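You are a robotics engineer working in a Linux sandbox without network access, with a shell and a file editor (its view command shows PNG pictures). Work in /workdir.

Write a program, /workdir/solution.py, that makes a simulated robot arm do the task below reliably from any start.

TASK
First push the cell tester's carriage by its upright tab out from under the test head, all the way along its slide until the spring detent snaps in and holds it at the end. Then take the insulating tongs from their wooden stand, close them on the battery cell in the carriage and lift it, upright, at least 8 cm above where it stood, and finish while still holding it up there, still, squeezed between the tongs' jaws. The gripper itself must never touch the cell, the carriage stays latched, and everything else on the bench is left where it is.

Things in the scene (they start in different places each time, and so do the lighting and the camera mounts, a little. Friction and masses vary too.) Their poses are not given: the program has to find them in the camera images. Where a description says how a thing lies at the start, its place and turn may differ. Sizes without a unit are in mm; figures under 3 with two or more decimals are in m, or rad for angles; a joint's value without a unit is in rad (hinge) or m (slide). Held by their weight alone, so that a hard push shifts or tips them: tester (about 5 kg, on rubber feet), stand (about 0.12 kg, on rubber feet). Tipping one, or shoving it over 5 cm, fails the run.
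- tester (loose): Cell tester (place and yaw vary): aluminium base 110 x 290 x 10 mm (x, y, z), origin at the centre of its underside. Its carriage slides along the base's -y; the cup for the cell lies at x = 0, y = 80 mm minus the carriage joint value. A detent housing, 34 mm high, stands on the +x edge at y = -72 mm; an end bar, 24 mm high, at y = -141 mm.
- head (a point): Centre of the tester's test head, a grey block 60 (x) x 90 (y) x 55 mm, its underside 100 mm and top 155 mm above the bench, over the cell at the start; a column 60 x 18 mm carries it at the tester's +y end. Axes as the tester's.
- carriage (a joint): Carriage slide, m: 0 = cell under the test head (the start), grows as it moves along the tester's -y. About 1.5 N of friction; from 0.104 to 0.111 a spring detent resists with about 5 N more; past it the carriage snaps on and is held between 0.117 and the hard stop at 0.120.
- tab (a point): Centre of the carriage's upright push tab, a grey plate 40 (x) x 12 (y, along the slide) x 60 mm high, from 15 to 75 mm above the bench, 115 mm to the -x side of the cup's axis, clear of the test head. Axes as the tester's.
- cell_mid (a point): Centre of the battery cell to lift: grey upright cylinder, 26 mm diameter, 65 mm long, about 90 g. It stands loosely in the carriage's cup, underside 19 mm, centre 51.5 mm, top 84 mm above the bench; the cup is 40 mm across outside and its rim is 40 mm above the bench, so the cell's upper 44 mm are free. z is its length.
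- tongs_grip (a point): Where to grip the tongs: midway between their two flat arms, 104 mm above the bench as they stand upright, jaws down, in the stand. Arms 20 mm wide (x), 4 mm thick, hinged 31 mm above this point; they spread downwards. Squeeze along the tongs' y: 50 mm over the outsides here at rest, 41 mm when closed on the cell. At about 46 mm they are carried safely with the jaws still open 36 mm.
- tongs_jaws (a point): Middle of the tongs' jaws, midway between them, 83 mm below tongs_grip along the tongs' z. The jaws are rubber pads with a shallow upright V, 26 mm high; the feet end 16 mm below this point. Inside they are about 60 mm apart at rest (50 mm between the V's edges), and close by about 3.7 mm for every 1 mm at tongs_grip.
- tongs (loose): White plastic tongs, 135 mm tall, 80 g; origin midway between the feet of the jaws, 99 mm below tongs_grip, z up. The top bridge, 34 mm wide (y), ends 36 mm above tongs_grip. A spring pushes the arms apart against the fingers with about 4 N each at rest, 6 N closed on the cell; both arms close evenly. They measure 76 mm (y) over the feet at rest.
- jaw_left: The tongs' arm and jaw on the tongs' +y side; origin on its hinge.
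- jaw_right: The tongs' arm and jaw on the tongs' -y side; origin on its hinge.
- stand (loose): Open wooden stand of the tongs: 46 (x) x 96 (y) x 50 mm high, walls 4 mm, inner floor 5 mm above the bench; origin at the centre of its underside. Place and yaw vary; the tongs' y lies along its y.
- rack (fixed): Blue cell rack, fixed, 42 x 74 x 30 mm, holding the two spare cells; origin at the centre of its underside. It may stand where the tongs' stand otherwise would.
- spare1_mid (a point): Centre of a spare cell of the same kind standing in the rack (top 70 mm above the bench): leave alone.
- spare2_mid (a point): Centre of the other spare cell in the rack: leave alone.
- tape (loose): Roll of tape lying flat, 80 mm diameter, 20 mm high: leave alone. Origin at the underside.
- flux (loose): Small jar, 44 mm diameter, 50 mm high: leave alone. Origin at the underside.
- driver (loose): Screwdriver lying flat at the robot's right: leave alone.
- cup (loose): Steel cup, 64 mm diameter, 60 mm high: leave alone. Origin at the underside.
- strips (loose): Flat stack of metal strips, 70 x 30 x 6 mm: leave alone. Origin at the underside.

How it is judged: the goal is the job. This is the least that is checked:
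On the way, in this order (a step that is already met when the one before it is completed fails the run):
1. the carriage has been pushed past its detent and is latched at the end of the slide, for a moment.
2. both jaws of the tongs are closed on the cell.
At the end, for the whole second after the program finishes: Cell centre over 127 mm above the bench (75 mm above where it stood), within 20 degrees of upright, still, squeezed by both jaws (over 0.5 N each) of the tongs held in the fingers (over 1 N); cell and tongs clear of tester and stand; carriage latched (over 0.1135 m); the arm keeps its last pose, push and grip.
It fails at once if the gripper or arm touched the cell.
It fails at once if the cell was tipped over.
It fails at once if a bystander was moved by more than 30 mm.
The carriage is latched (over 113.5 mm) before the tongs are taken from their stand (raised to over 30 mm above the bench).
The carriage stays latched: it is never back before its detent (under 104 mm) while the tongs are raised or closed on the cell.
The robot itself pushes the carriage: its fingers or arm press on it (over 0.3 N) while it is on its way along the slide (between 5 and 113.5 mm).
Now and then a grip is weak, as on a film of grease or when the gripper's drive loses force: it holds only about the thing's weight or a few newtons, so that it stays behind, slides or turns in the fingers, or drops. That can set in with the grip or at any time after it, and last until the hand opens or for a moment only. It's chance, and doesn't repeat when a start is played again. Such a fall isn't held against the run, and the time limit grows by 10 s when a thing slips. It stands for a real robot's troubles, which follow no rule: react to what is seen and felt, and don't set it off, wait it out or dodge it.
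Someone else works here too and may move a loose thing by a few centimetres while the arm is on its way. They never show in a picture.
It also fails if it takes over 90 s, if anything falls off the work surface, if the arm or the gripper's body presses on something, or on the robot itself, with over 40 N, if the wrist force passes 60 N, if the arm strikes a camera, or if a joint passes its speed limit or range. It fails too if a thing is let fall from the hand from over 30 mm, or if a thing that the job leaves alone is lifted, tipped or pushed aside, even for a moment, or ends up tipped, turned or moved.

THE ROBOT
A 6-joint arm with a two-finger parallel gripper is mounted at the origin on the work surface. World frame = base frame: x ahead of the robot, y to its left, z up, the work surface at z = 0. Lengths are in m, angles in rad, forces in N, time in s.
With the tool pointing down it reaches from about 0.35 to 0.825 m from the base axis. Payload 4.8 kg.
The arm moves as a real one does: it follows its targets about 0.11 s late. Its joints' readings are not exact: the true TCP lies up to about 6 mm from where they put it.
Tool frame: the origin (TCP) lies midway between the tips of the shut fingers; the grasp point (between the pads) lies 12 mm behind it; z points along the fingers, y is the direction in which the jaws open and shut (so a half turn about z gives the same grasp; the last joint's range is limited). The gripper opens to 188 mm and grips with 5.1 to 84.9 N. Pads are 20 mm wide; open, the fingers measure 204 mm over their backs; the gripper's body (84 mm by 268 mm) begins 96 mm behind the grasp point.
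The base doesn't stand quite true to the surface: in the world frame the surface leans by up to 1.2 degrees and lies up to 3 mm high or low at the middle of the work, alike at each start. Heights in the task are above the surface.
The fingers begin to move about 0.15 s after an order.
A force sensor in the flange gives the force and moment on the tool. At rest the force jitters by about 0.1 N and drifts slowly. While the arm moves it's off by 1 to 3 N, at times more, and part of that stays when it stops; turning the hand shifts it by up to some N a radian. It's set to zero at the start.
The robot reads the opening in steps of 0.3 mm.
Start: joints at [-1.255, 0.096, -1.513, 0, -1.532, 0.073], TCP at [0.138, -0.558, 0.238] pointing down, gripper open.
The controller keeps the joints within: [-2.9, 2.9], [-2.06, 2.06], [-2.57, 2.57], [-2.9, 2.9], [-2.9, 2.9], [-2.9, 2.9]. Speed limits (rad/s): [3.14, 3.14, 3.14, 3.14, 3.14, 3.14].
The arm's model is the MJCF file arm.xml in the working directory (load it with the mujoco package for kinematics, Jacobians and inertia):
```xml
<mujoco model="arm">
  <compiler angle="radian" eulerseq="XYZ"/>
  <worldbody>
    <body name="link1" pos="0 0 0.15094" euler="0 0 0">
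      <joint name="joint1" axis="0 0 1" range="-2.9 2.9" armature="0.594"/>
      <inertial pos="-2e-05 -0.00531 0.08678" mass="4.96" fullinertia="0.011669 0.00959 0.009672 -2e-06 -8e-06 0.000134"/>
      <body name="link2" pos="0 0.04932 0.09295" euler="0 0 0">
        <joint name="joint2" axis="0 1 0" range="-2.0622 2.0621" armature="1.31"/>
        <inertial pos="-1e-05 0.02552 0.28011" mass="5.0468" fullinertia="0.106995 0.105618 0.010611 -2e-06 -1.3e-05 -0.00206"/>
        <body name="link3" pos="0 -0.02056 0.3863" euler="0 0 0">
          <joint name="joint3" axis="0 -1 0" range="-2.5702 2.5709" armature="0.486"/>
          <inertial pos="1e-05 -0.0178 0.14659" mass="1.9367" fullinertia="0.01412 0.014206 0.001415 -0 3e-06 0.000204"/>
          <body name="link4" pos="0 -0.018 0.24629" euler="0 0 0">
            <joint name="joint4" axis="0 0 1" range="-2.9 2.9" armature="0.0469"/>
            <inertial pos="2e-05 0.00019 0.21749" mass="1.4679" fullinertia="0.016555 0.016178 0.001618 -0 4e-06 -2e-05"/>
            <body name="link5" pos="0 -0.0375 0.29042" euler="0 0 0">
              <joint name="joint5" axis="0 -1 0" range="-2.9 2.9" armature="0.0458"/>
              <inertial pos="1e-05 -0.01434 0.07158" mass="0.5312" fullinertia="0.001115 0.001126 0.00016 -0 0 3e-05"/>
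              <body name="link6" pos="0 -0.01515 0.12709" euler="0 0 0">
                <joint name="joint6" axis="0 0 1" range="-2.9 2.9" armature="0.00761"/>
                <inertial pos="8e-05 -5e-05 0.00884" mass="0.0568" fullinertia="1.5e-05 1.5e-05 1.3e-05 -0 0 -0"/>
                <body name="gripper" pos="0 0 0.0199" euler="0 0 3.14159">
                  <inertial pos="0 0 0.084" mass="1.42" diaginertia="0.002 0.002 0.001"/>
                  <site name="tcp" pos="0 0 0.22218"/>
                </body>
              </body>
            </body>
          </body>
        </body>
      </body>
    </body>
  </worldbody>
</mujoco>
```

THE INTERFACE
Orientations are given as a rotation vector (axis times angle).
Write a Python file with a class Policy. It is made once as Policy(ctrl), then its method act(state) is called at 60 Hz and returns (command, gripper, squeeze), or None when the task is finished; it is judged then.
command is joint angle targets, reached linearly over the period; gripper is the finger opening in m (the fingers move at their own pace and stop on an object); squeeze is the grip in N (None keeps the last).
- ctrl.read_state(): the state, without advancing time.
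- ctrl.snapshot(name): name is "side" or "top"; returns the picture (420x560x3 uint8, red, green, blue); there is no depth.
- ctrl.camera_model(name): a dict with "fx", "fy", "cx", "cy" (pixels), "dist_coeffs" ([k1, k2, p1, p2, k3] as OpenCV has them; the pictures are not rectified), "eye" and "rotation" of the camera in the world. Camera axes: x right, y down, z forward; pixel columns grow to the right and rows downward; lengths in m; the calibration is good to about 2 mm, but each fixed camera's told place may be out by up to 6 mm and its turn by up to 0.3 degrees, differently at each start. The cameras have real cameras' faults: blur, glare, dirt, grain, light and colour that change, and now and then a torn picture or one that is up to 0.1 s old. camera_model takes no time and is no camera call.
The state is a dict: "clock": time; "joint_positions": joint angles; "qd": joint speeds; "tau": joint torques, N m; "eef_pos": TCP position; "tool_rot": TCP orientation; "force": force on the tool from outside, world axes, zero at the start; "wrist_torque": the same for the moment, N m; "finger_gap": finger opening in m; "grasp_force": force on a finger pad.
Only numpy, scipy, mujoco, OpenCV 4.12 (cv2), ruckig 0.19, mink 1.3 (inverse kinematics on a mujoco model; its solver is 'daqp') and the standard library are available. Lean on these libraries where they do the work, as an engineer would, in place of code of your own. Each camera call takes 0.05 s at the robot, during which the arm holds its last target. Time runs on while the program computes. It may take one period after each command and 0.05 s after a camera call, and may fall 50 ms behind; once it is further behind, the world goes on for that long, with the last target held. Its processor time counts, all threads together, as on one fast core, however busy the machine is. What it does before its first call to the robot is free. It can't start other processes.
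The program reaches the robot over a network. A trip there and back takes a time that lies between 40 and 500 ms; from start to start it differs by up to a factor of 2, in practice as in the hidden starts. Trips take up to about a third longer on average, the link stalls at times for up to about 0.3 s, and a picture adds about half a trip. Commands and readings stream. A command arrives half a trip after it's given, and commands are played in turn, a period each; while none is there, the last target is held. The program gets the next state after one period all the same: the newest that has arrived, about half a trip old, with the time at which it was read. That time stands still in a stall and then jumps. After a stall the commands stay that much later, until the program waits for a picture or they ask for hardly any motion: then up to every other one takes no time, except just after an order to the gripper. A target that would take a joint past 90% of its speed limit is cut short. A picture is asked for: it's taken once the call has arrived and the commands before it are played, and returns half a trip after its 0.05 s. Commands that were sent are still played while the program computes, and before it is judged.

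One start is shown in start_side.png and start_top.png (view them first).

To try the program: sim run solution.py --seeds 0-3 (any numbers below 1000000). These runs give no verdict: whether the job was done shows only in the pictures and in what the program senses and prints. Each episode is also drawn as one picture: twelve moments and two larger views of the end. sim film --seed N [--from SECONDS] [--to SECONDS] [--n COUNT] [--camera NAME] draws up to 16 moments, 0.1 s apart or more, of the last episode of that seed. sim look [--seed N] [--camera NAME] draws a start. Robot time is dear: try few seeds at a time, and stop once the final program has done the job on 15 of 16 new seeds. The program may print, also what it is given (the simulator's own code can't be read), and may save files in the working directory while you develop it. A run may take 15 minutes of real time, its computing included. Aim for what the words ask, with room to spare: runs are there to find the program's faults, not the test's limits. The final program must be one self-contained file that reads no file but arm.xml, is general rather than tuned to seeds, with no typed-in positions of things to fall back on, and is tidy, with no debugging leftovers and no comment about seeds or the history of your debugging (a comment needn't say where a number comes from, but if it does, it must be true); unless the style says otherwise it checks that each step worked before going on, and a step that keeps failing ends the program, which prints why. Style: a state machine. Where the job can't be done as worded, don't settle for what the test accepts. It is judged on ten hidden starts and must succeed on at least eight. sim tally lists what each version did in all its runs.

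```bash
cd /workdir; ls -la; sim --help; nproc; python -V
```

View /workdir/start_side.png

View /workdir/start_top.png

```text
total 580
drwxr-xr-x  3 agent agent   4096 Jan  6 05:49 .
drwxr-xr-x 23 root  root    4096 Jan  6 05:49 ..
-rw-r--r--  1 agent agent   2080 Jan  1  1970 arm.xml
drwxr-xr-x  2 agent agent   4096 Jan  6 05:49 pics
-rw-r--r--  1 agent agent 244040 Jan  1  1970 start_side.png
-rw-r--r--  1 agent agent 329792 Jan  1  1970 start_top.png
usage: sim [-h] {run,look,film,tally} ...

positional arguments:
  {run,look,film,tally}

options:
  -h, --help            show this help message and exit
4
Python 3.13.15
```

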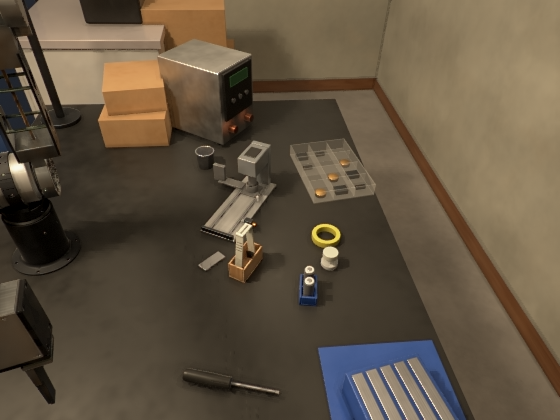

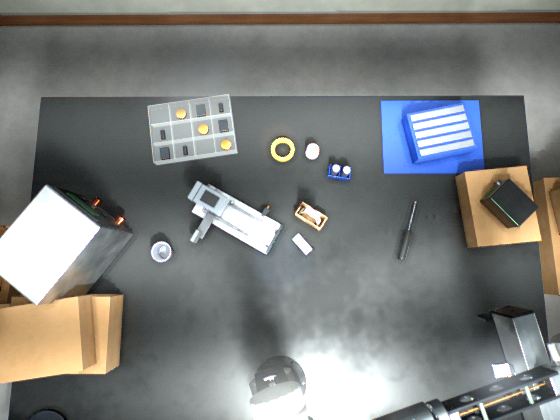

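```bash
cd /workdir; for c in run look film tally; do sim $c --help; done; ls pics; sim tally; python -c "import matplotlib; print('mpl')"; pip list 2>/dev/null
```

```bash
cd /workdir; python -c "
import cv2
a=cv2.imread('start_side.png')[120:320,170:370];b=cv2.imread('start_top.png')[120:320,160:360]
import numpy as np
cv2.imwrite('z.png',np.hstack([cv2.resize(x,None,fx=5,fy=5,interpolation=cv2.INTER_CUBIC) for x in (a,b)]))"; time sim look --seed 1; ls pics
```

View /workdir/z.png

```text
usage: sim run [-h] [--seeds SEEDS] [--film] program

positional arguments:
  program

options:
  -h, --help     show this help message and exit
  --seeds SEEDS
  --film
usage: sim look [-h] [--seed SEED] [--camera CAMERA]

options:
  -h, --help       show this help message and exit
  --seed SEED
  --camera CAMERA
usage: sim film [-h] [--seed SEED] [--from START] [--to STOP] [--n N]
                [--camera CAMERA]

options:
  -h, --help       show this help message and exit
  --seed SEED
  --from START
  --to STOP
  --n N
  --camera CAMERA
usage: sim tally [-h] [program]

positional arguments:
  program

options:
  -h, --help  show this help message and exit
no runs yet
Traceback (most recent call last):
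  File "<string>", line 1, in <module>
    import matplotlib; print('mpl')
    ^^^^^^^^^^^^^^^^^
ModuleNotFoundError: No module named 'matplotlib'
```

```text
picture: /workdir/pics/look_1.png
look_1.png

real	0m4.126s
user	0m0.044s
sys	0m0.001s
```

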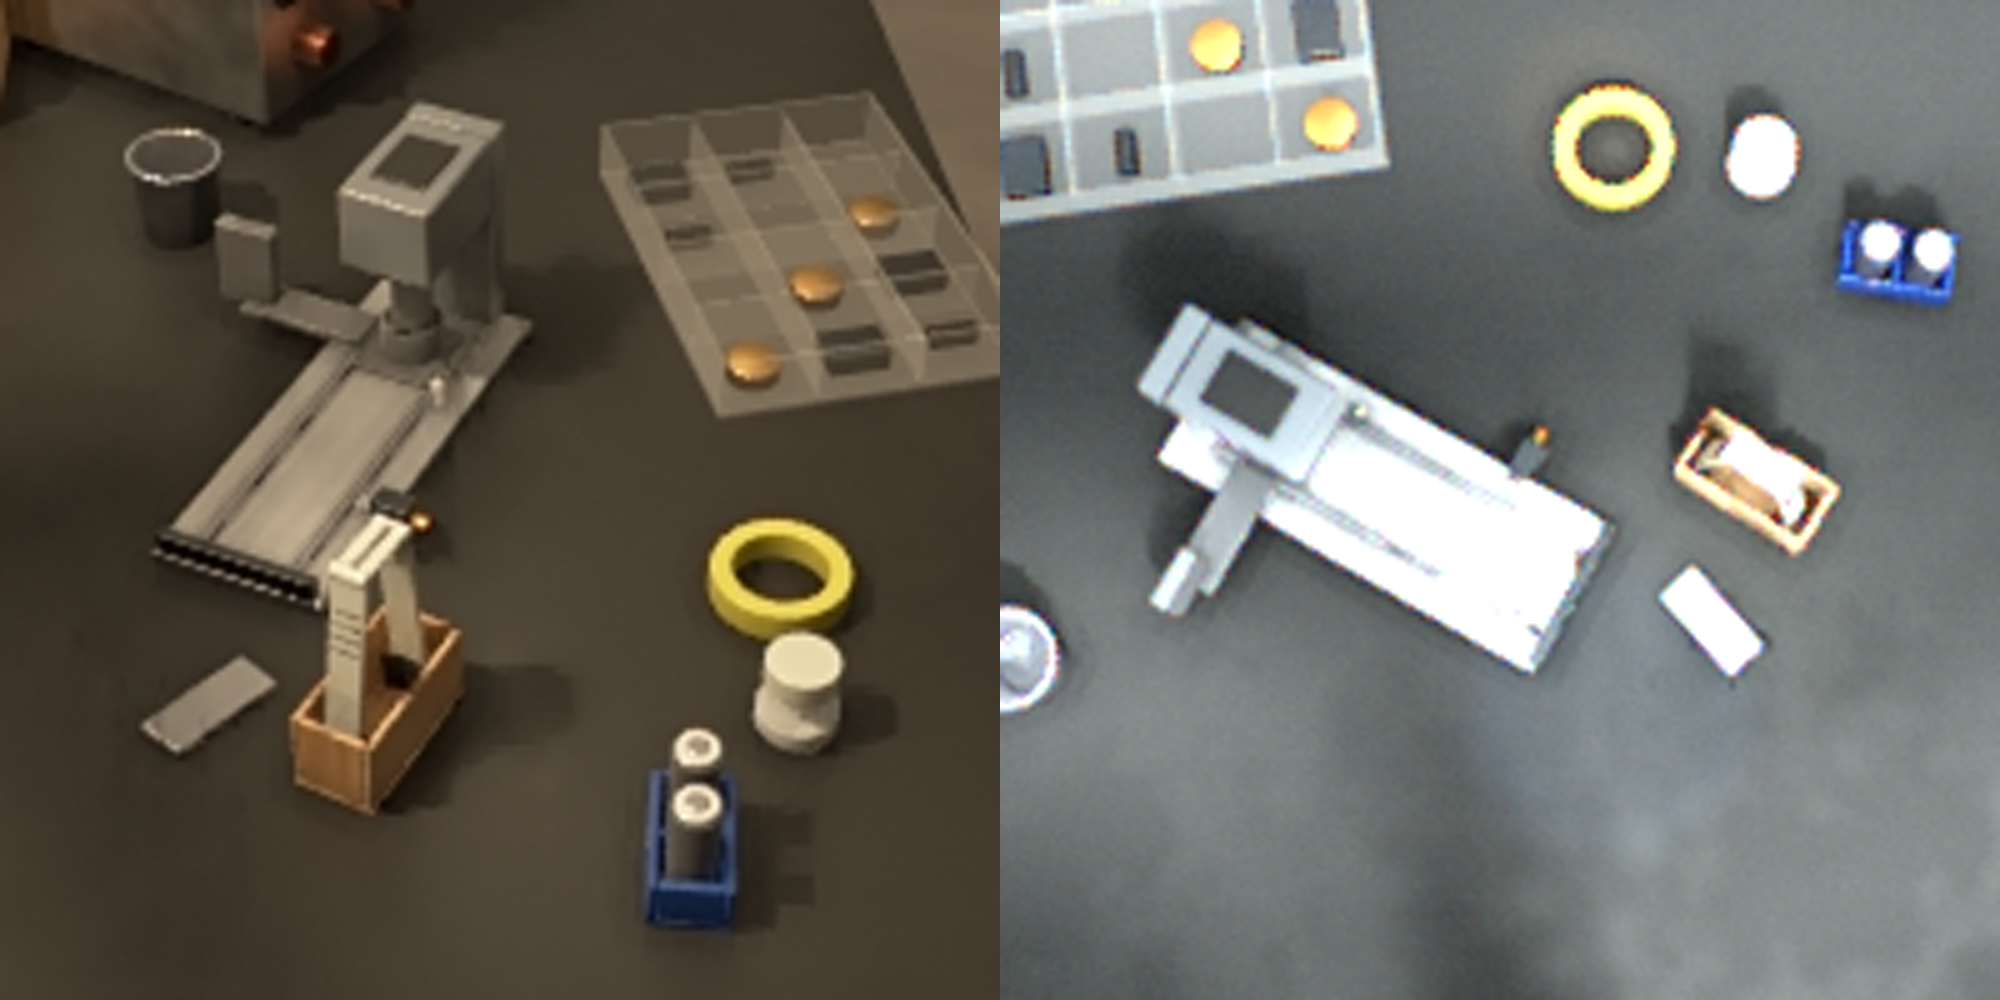

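View /workdir/pics/look_1.png

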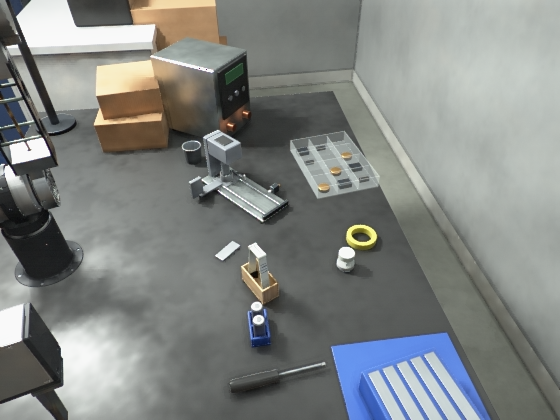

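```bash
cd /workdir; mkdir -p looks; for s in $(seq 0 23); do for c in side top; do sim look --seed $s --camera $c >/tmp/o; f=$(awk '{print $2}' /tmp/o); cp $f looks/${s}_$c.png; done; done; cat /tmp/o; python -c "
import cv2,numpy as np
for c,(y0,y1,x0,x1) in (('side',(100,370,130,400)),('top',(100,310,120,410))):
  ims=[cv2.resize(cv2.imread(f'looks/{s}_{c}.png')[y0:y1,x0:x1],None,fx=1.2,fy=1.2) for s in range(24)]
  cv2.imwrite(f'm_{c}.png',np.vstack([np.hstack(ims[i:i+6]) for i in range(0,24,6)]))
"
```

View /workdir/m_side.png

View /workdir/m_top.png

```text
picture: /workdir/pics/look_49.png
```

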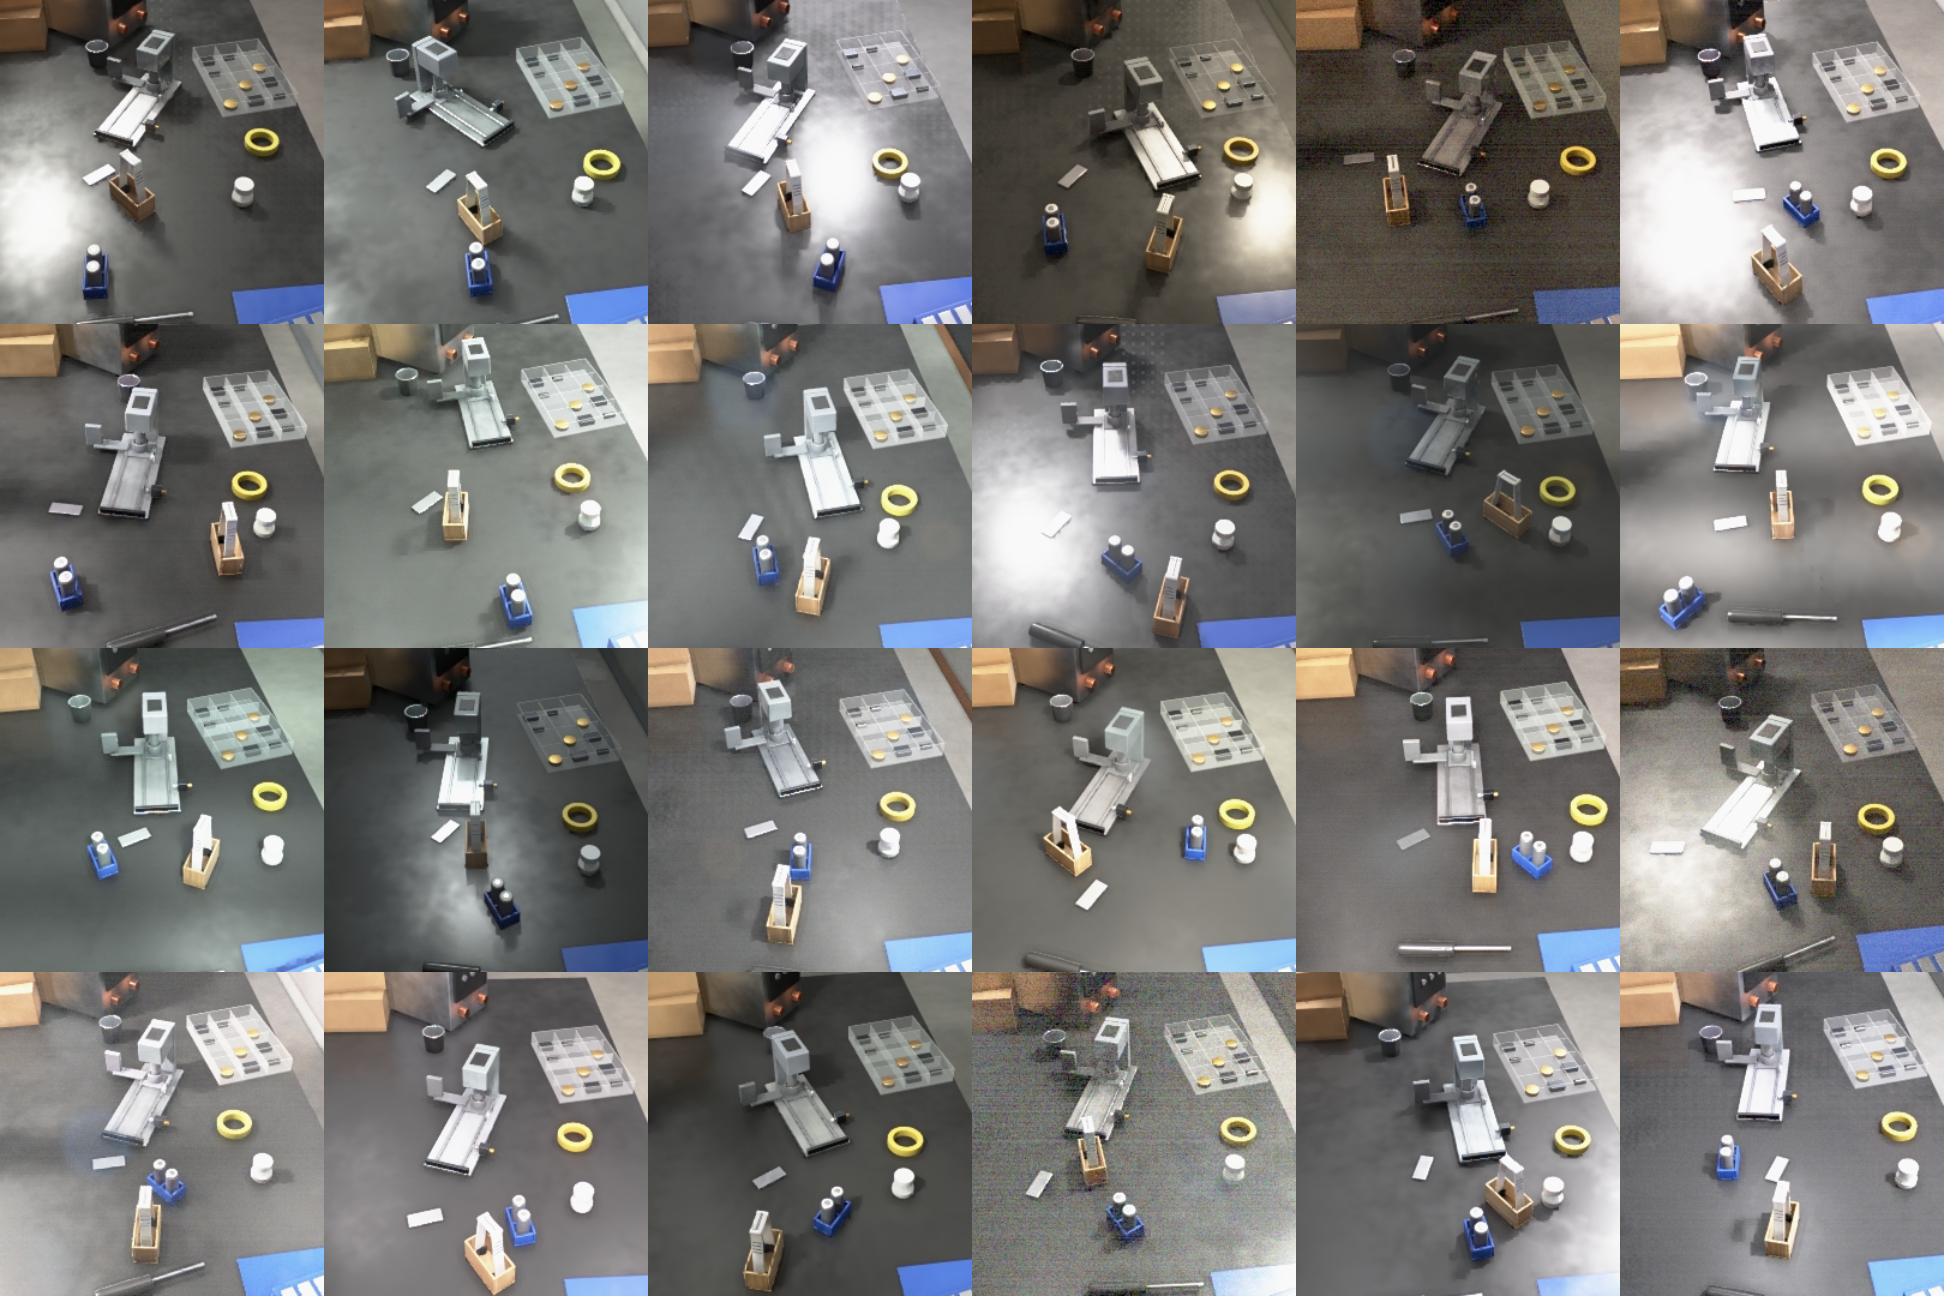

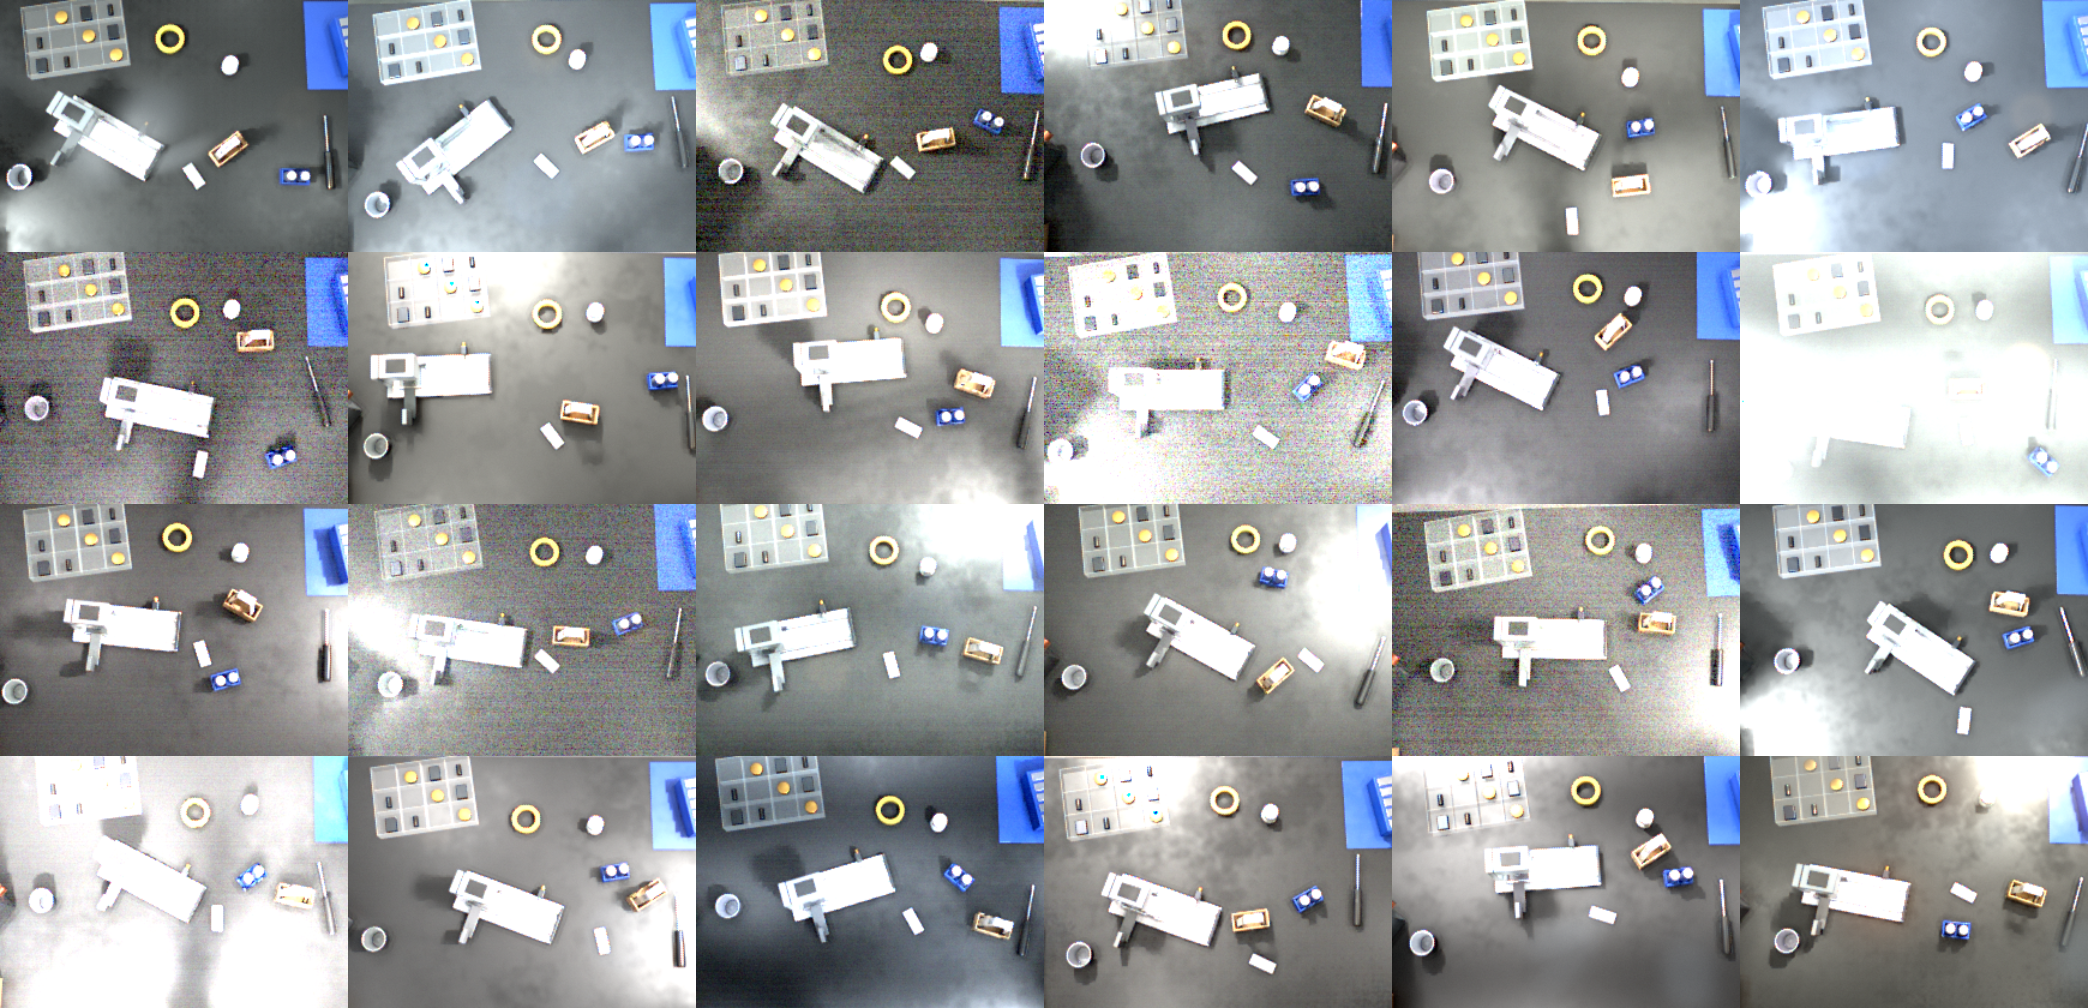

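```bash
cd /workdir; sim look --seed 0 --camera foo; mkdir -p data; cat > collect.py <<'E'
import numpy as np, pickle, time, os, hashlib
class Policy:
    def __init__(s,ctrl):
        s.c=ctrl; s.n=0
    def act(s,st):
        c=s.c
        d={'cam':{n:c.camera_model(n) for n in('side','top')},'side':[],'top':[],'t':[st['clock']]}
        for i in range(2):
            for n in('side','top'):
                d[n].append(c.snapshot(n)); d['t'].append(c.read_state()['clock'])
        k='%d'%(time.time()*1000)
        pickle.dump(d,open('/workdir/data/c_%s.pkl'%k,'wb'))
        print(k,np.round(d['t'],3)); print(d['cam']); print(st)
        return None
E
time sim run collect.py --seeds 0-3; ls data
```

```text
seed 0: ran (2.27 s)
  peaks (forces smoothed over 0.04 s; joint_speed as a share of its limit): {'wrist_N': 0.17, 'joint_speed': 0.0}
  printed:
    1799214827329 [0.    0.183 0.425 0.667 0.908]
    {'side': {'fx': 437.675, 'fy': 437.675, 'cx': 276.96250000000003, 'cy': 208.625, 'dist_coeffs': array([0.069, 0.   , 0.   , 0.   , 0.   ]), 'eye': array([ 0.51308422, -0.85923439,  0.85790373]), 'rotation': array([-2.29127547,  0.12528993, -0.05535896])}, 'top': {'fx': 428.39124999999996, 'fy': 428.39124999999996, 'cx': 276.79625000000004, 'cy': 189.97875, 'dist_coeffs': array([0., 0., 0., 0., 0.]), 'eye': array([0.3793458 , 0.01313072, 1.41309412]), 'rotation': array([-2.13534105,  2.14735499, -0.20314846])}}
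    {'clock': 0.0, 'joint_positions': array([-1.2587443 ,  0.0964769 , -1.51980006,  0.00459225, -1.52810377,
            0.0730797 ]), 'qd': array([-0.000888  , -0.00166148, -0.00327867, -0.00412465, -0.0029372 ,
            0.00013039]), 'tau': array([ 3.83355674e-01, -3.48807771e+01,  1.94576775e+01, -1.16657313e+00,
           -3.68176771e-02,  5.66797665e-03]), 'eef_pos': array([ 0.13745667, -0.55702655,  0.23458588]), 'tool_rot': array([-2.46598996e+00,  1.93773886e+00, -3.93481057e-04]), 'force': array([0., 0., 0.]), 'wrist_torque': array([-3.07194935e-05, -4.32233088e-04,  2.61462290e-04]), 'grasp_force': 0.0, 'finger_gap': 0.18816000000000002}
seed 1: ran (2.16 s)
  peaks (forces smoothed over 0.04 s; joint_speed as a share of its limit): {'wrist_N': 0.17, 'joint_speed': 0.0}
  printed:
    1799214827545 [0.    0.167 0.367 0.592 0.808]
    {'side': {'fx': 437.675, 'fy': 437.675, 'cx': 276.96250000000003, 'cy': 208.625, 'dist_coeffs': array([0.069, 0.   , 0.   , 0.   , 0.   ]), 'eye': array([ 0.51278432, -0.84465567,  0.87207289]), 'rotation': array([-2.30076225,  0.16700813, -0.03505524])}, 'top': {'fx': 428.39124999999996, 'fy': 428.39124999999996, 'cx': 276.79625000000004, 'cy': 189.97875, 'dist_coeffs': array([0., 0., 0., 0., 0.]), 'eye': array([0.36203621, 0.02407111, 1.43412799]), 'rotation': array([-2.11508798,  2.15501247, -0.20491185])}}
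    {'clock': 0.0, 'joint_positions': array([-1.25873296,  0.0964873 , -1.51981588,  0.00458096, -1.52810057,
            0.0731097 ]), 'qd': array([-0.00292771, -0.00022363, -0.00284363, -0.00301982,  0.00273866,
            0.00270403]), 'tau': array([ 3.86273916e-01, -3.48984237e+01,  1.94643379e+01, -1.16457463e+00,
           -2.19469671e-02,  1.28168706e-02]), 'eef_pos': array([ 0.13745745, -0.5570214 ,  0.23457204]), 'tool_rot': array([-2.46596954e+00,  1.93775917e+00, -3.53494748e-04]), 'force': array([0., 0., 0.]), 'wrist_torque': array([0.00500983, 0.00333969, 0.00188776]), 'grasp_force': 0.0, 'finger_gap': 0.18816000000000002}
seed 2: ran (2.51 s)
  peaks (forces smoothed over 0.04 s; joint_speed as a share of its limit): {'wrist_N': 0.17, 'joint_speed': 0.0}
  printed:
    1799214827635 [0.    0.217 0.525 0.825 1.125]
    {'side': {'fx': 437.675, 'fy': 437.675, 'cx': 276.96250000000003, 'cy': 208.625, 'dist_coeffs': array([0.069, 0.   , 0.   , 0.   , 0.   ]), 'eye': array([ 0.50926064, -0.84034451,  0.89379134]), 'rotation': array([-2.32725052,  0.14367406, -0.06748259])}, 'top': {'fx': 428.39124999999996, 'fy': 428.39124999999996, 'cx': 276.79625000000004, 'cy': 189.97875, 'dist_coeffs': array([0., 0., 0., 0., 0.]), 'eye': array([0.37351327, 0.04111568, 1.43903339]), 'rotation': array([-2.16833033,  2.12897364, -0.22999425])}}
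    {'clock': 0.0, 'joint_positions': array([-1.25871769,  0.09648769, -1.51980859,  0.00459119, -1.52811291,
            0.0731188 ]), 'qd': array([-0.00329553, -0.0020652 ,  0.0015508 , -0.00183284,  0.00130945,
           -0.00203845]), 'tau': array([ 3.83404018e-01, -3.49102859e+01,  1.94571516e+01, -1.16684140e+00,
           -3.55965923e-02, -9.40858598e-03]), 'eef_pos': array([ 0.13746902, -0.55701652,  0.23457521]), 'tool_rot': array([-2.46596607e+00,  1.93774495e+00, -3.55281947e-04]), 'force': array([0., 0., 0.]), 'wrist_torque': array([-7.69065326e-05,  7.27818450e-04,  5.48843127e-04]), 'grasp_force': 0.0, 'finger_gap': 0.18816000000000002}
seed 3: ran (2.14 s)
  peaks (forces smoothed over 0.04 s; joint_speed as a share of its limit): {'wrist_N': 0.17, 'joint_speed': 0.0}
  printed:
    1799214827336 [0.    0.158 0.367 0.583 0.792]
    {'side': {'fx': 437.675, 'fy': 437.675, 'cx': 276.96250000000003, 'cy': 208.625, 'dist_coeffs': array([0.069, 0.   , 0.   , 0.   , 0.   ]), 'eye': array([ 0.49263609, -0.83536986,  0.85837316]), 'rotation': array([-2.30076318,  0.1373358 , -0.06322589])}, 'top': {'fx': 428.39124999999996, 'fy': 428.39124999999996, 'cx': 276.79625000000004, 'cy': 189.97875, 'dist_coeffs': array([0., 0., 0., 0., 0.]), 'eye': array([0.38655229, 0.02433484, 1.4401155 ]), 'rotation': array([-2.17584701,  2.12400722, -0.16977327])}}
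    {'clock': 0.0, 'joint_positions': array([-1.25872869,  0.09648564, -1.51981992,  0.0045899 , -1.5280853 ,
            0.07310372]), 'qd': array([-3.78128177e-03,  7.30152645e-04, -2.08537902e-06, -1.24569726e-03,
           -1.06047642e-03, -1.34578592e-03]), 'tau': array([ 3.72140793e-01, -3.49302156e+01,  1.94541199e+01, -1.15174375e+00,
           -2.92462856e-02, -1.64475053e-03]), 'eef_pos': array([ 0.13746421, -0.55702365,  0.23457036]), 'tool_rot': array([-2.46597888e+00,  1.93774695e+00, -3.78087440e-04]), 'force': array([0., 0., 0.]), 'wrist_torque': array([-0.00394396,  0.00061773,  0.00300658]), 'grasp_force': 0.0, 'finger_gap': 0.18816000000000002}
4 run
c_1799214827329.pkl
c_1799214827336.pkl
c_1799214827545.pkl
c_1799214827635.pkl
refused: cameras: side, top

real	0m8.265s
user	0m0.040s
sys	0m0.008s
```

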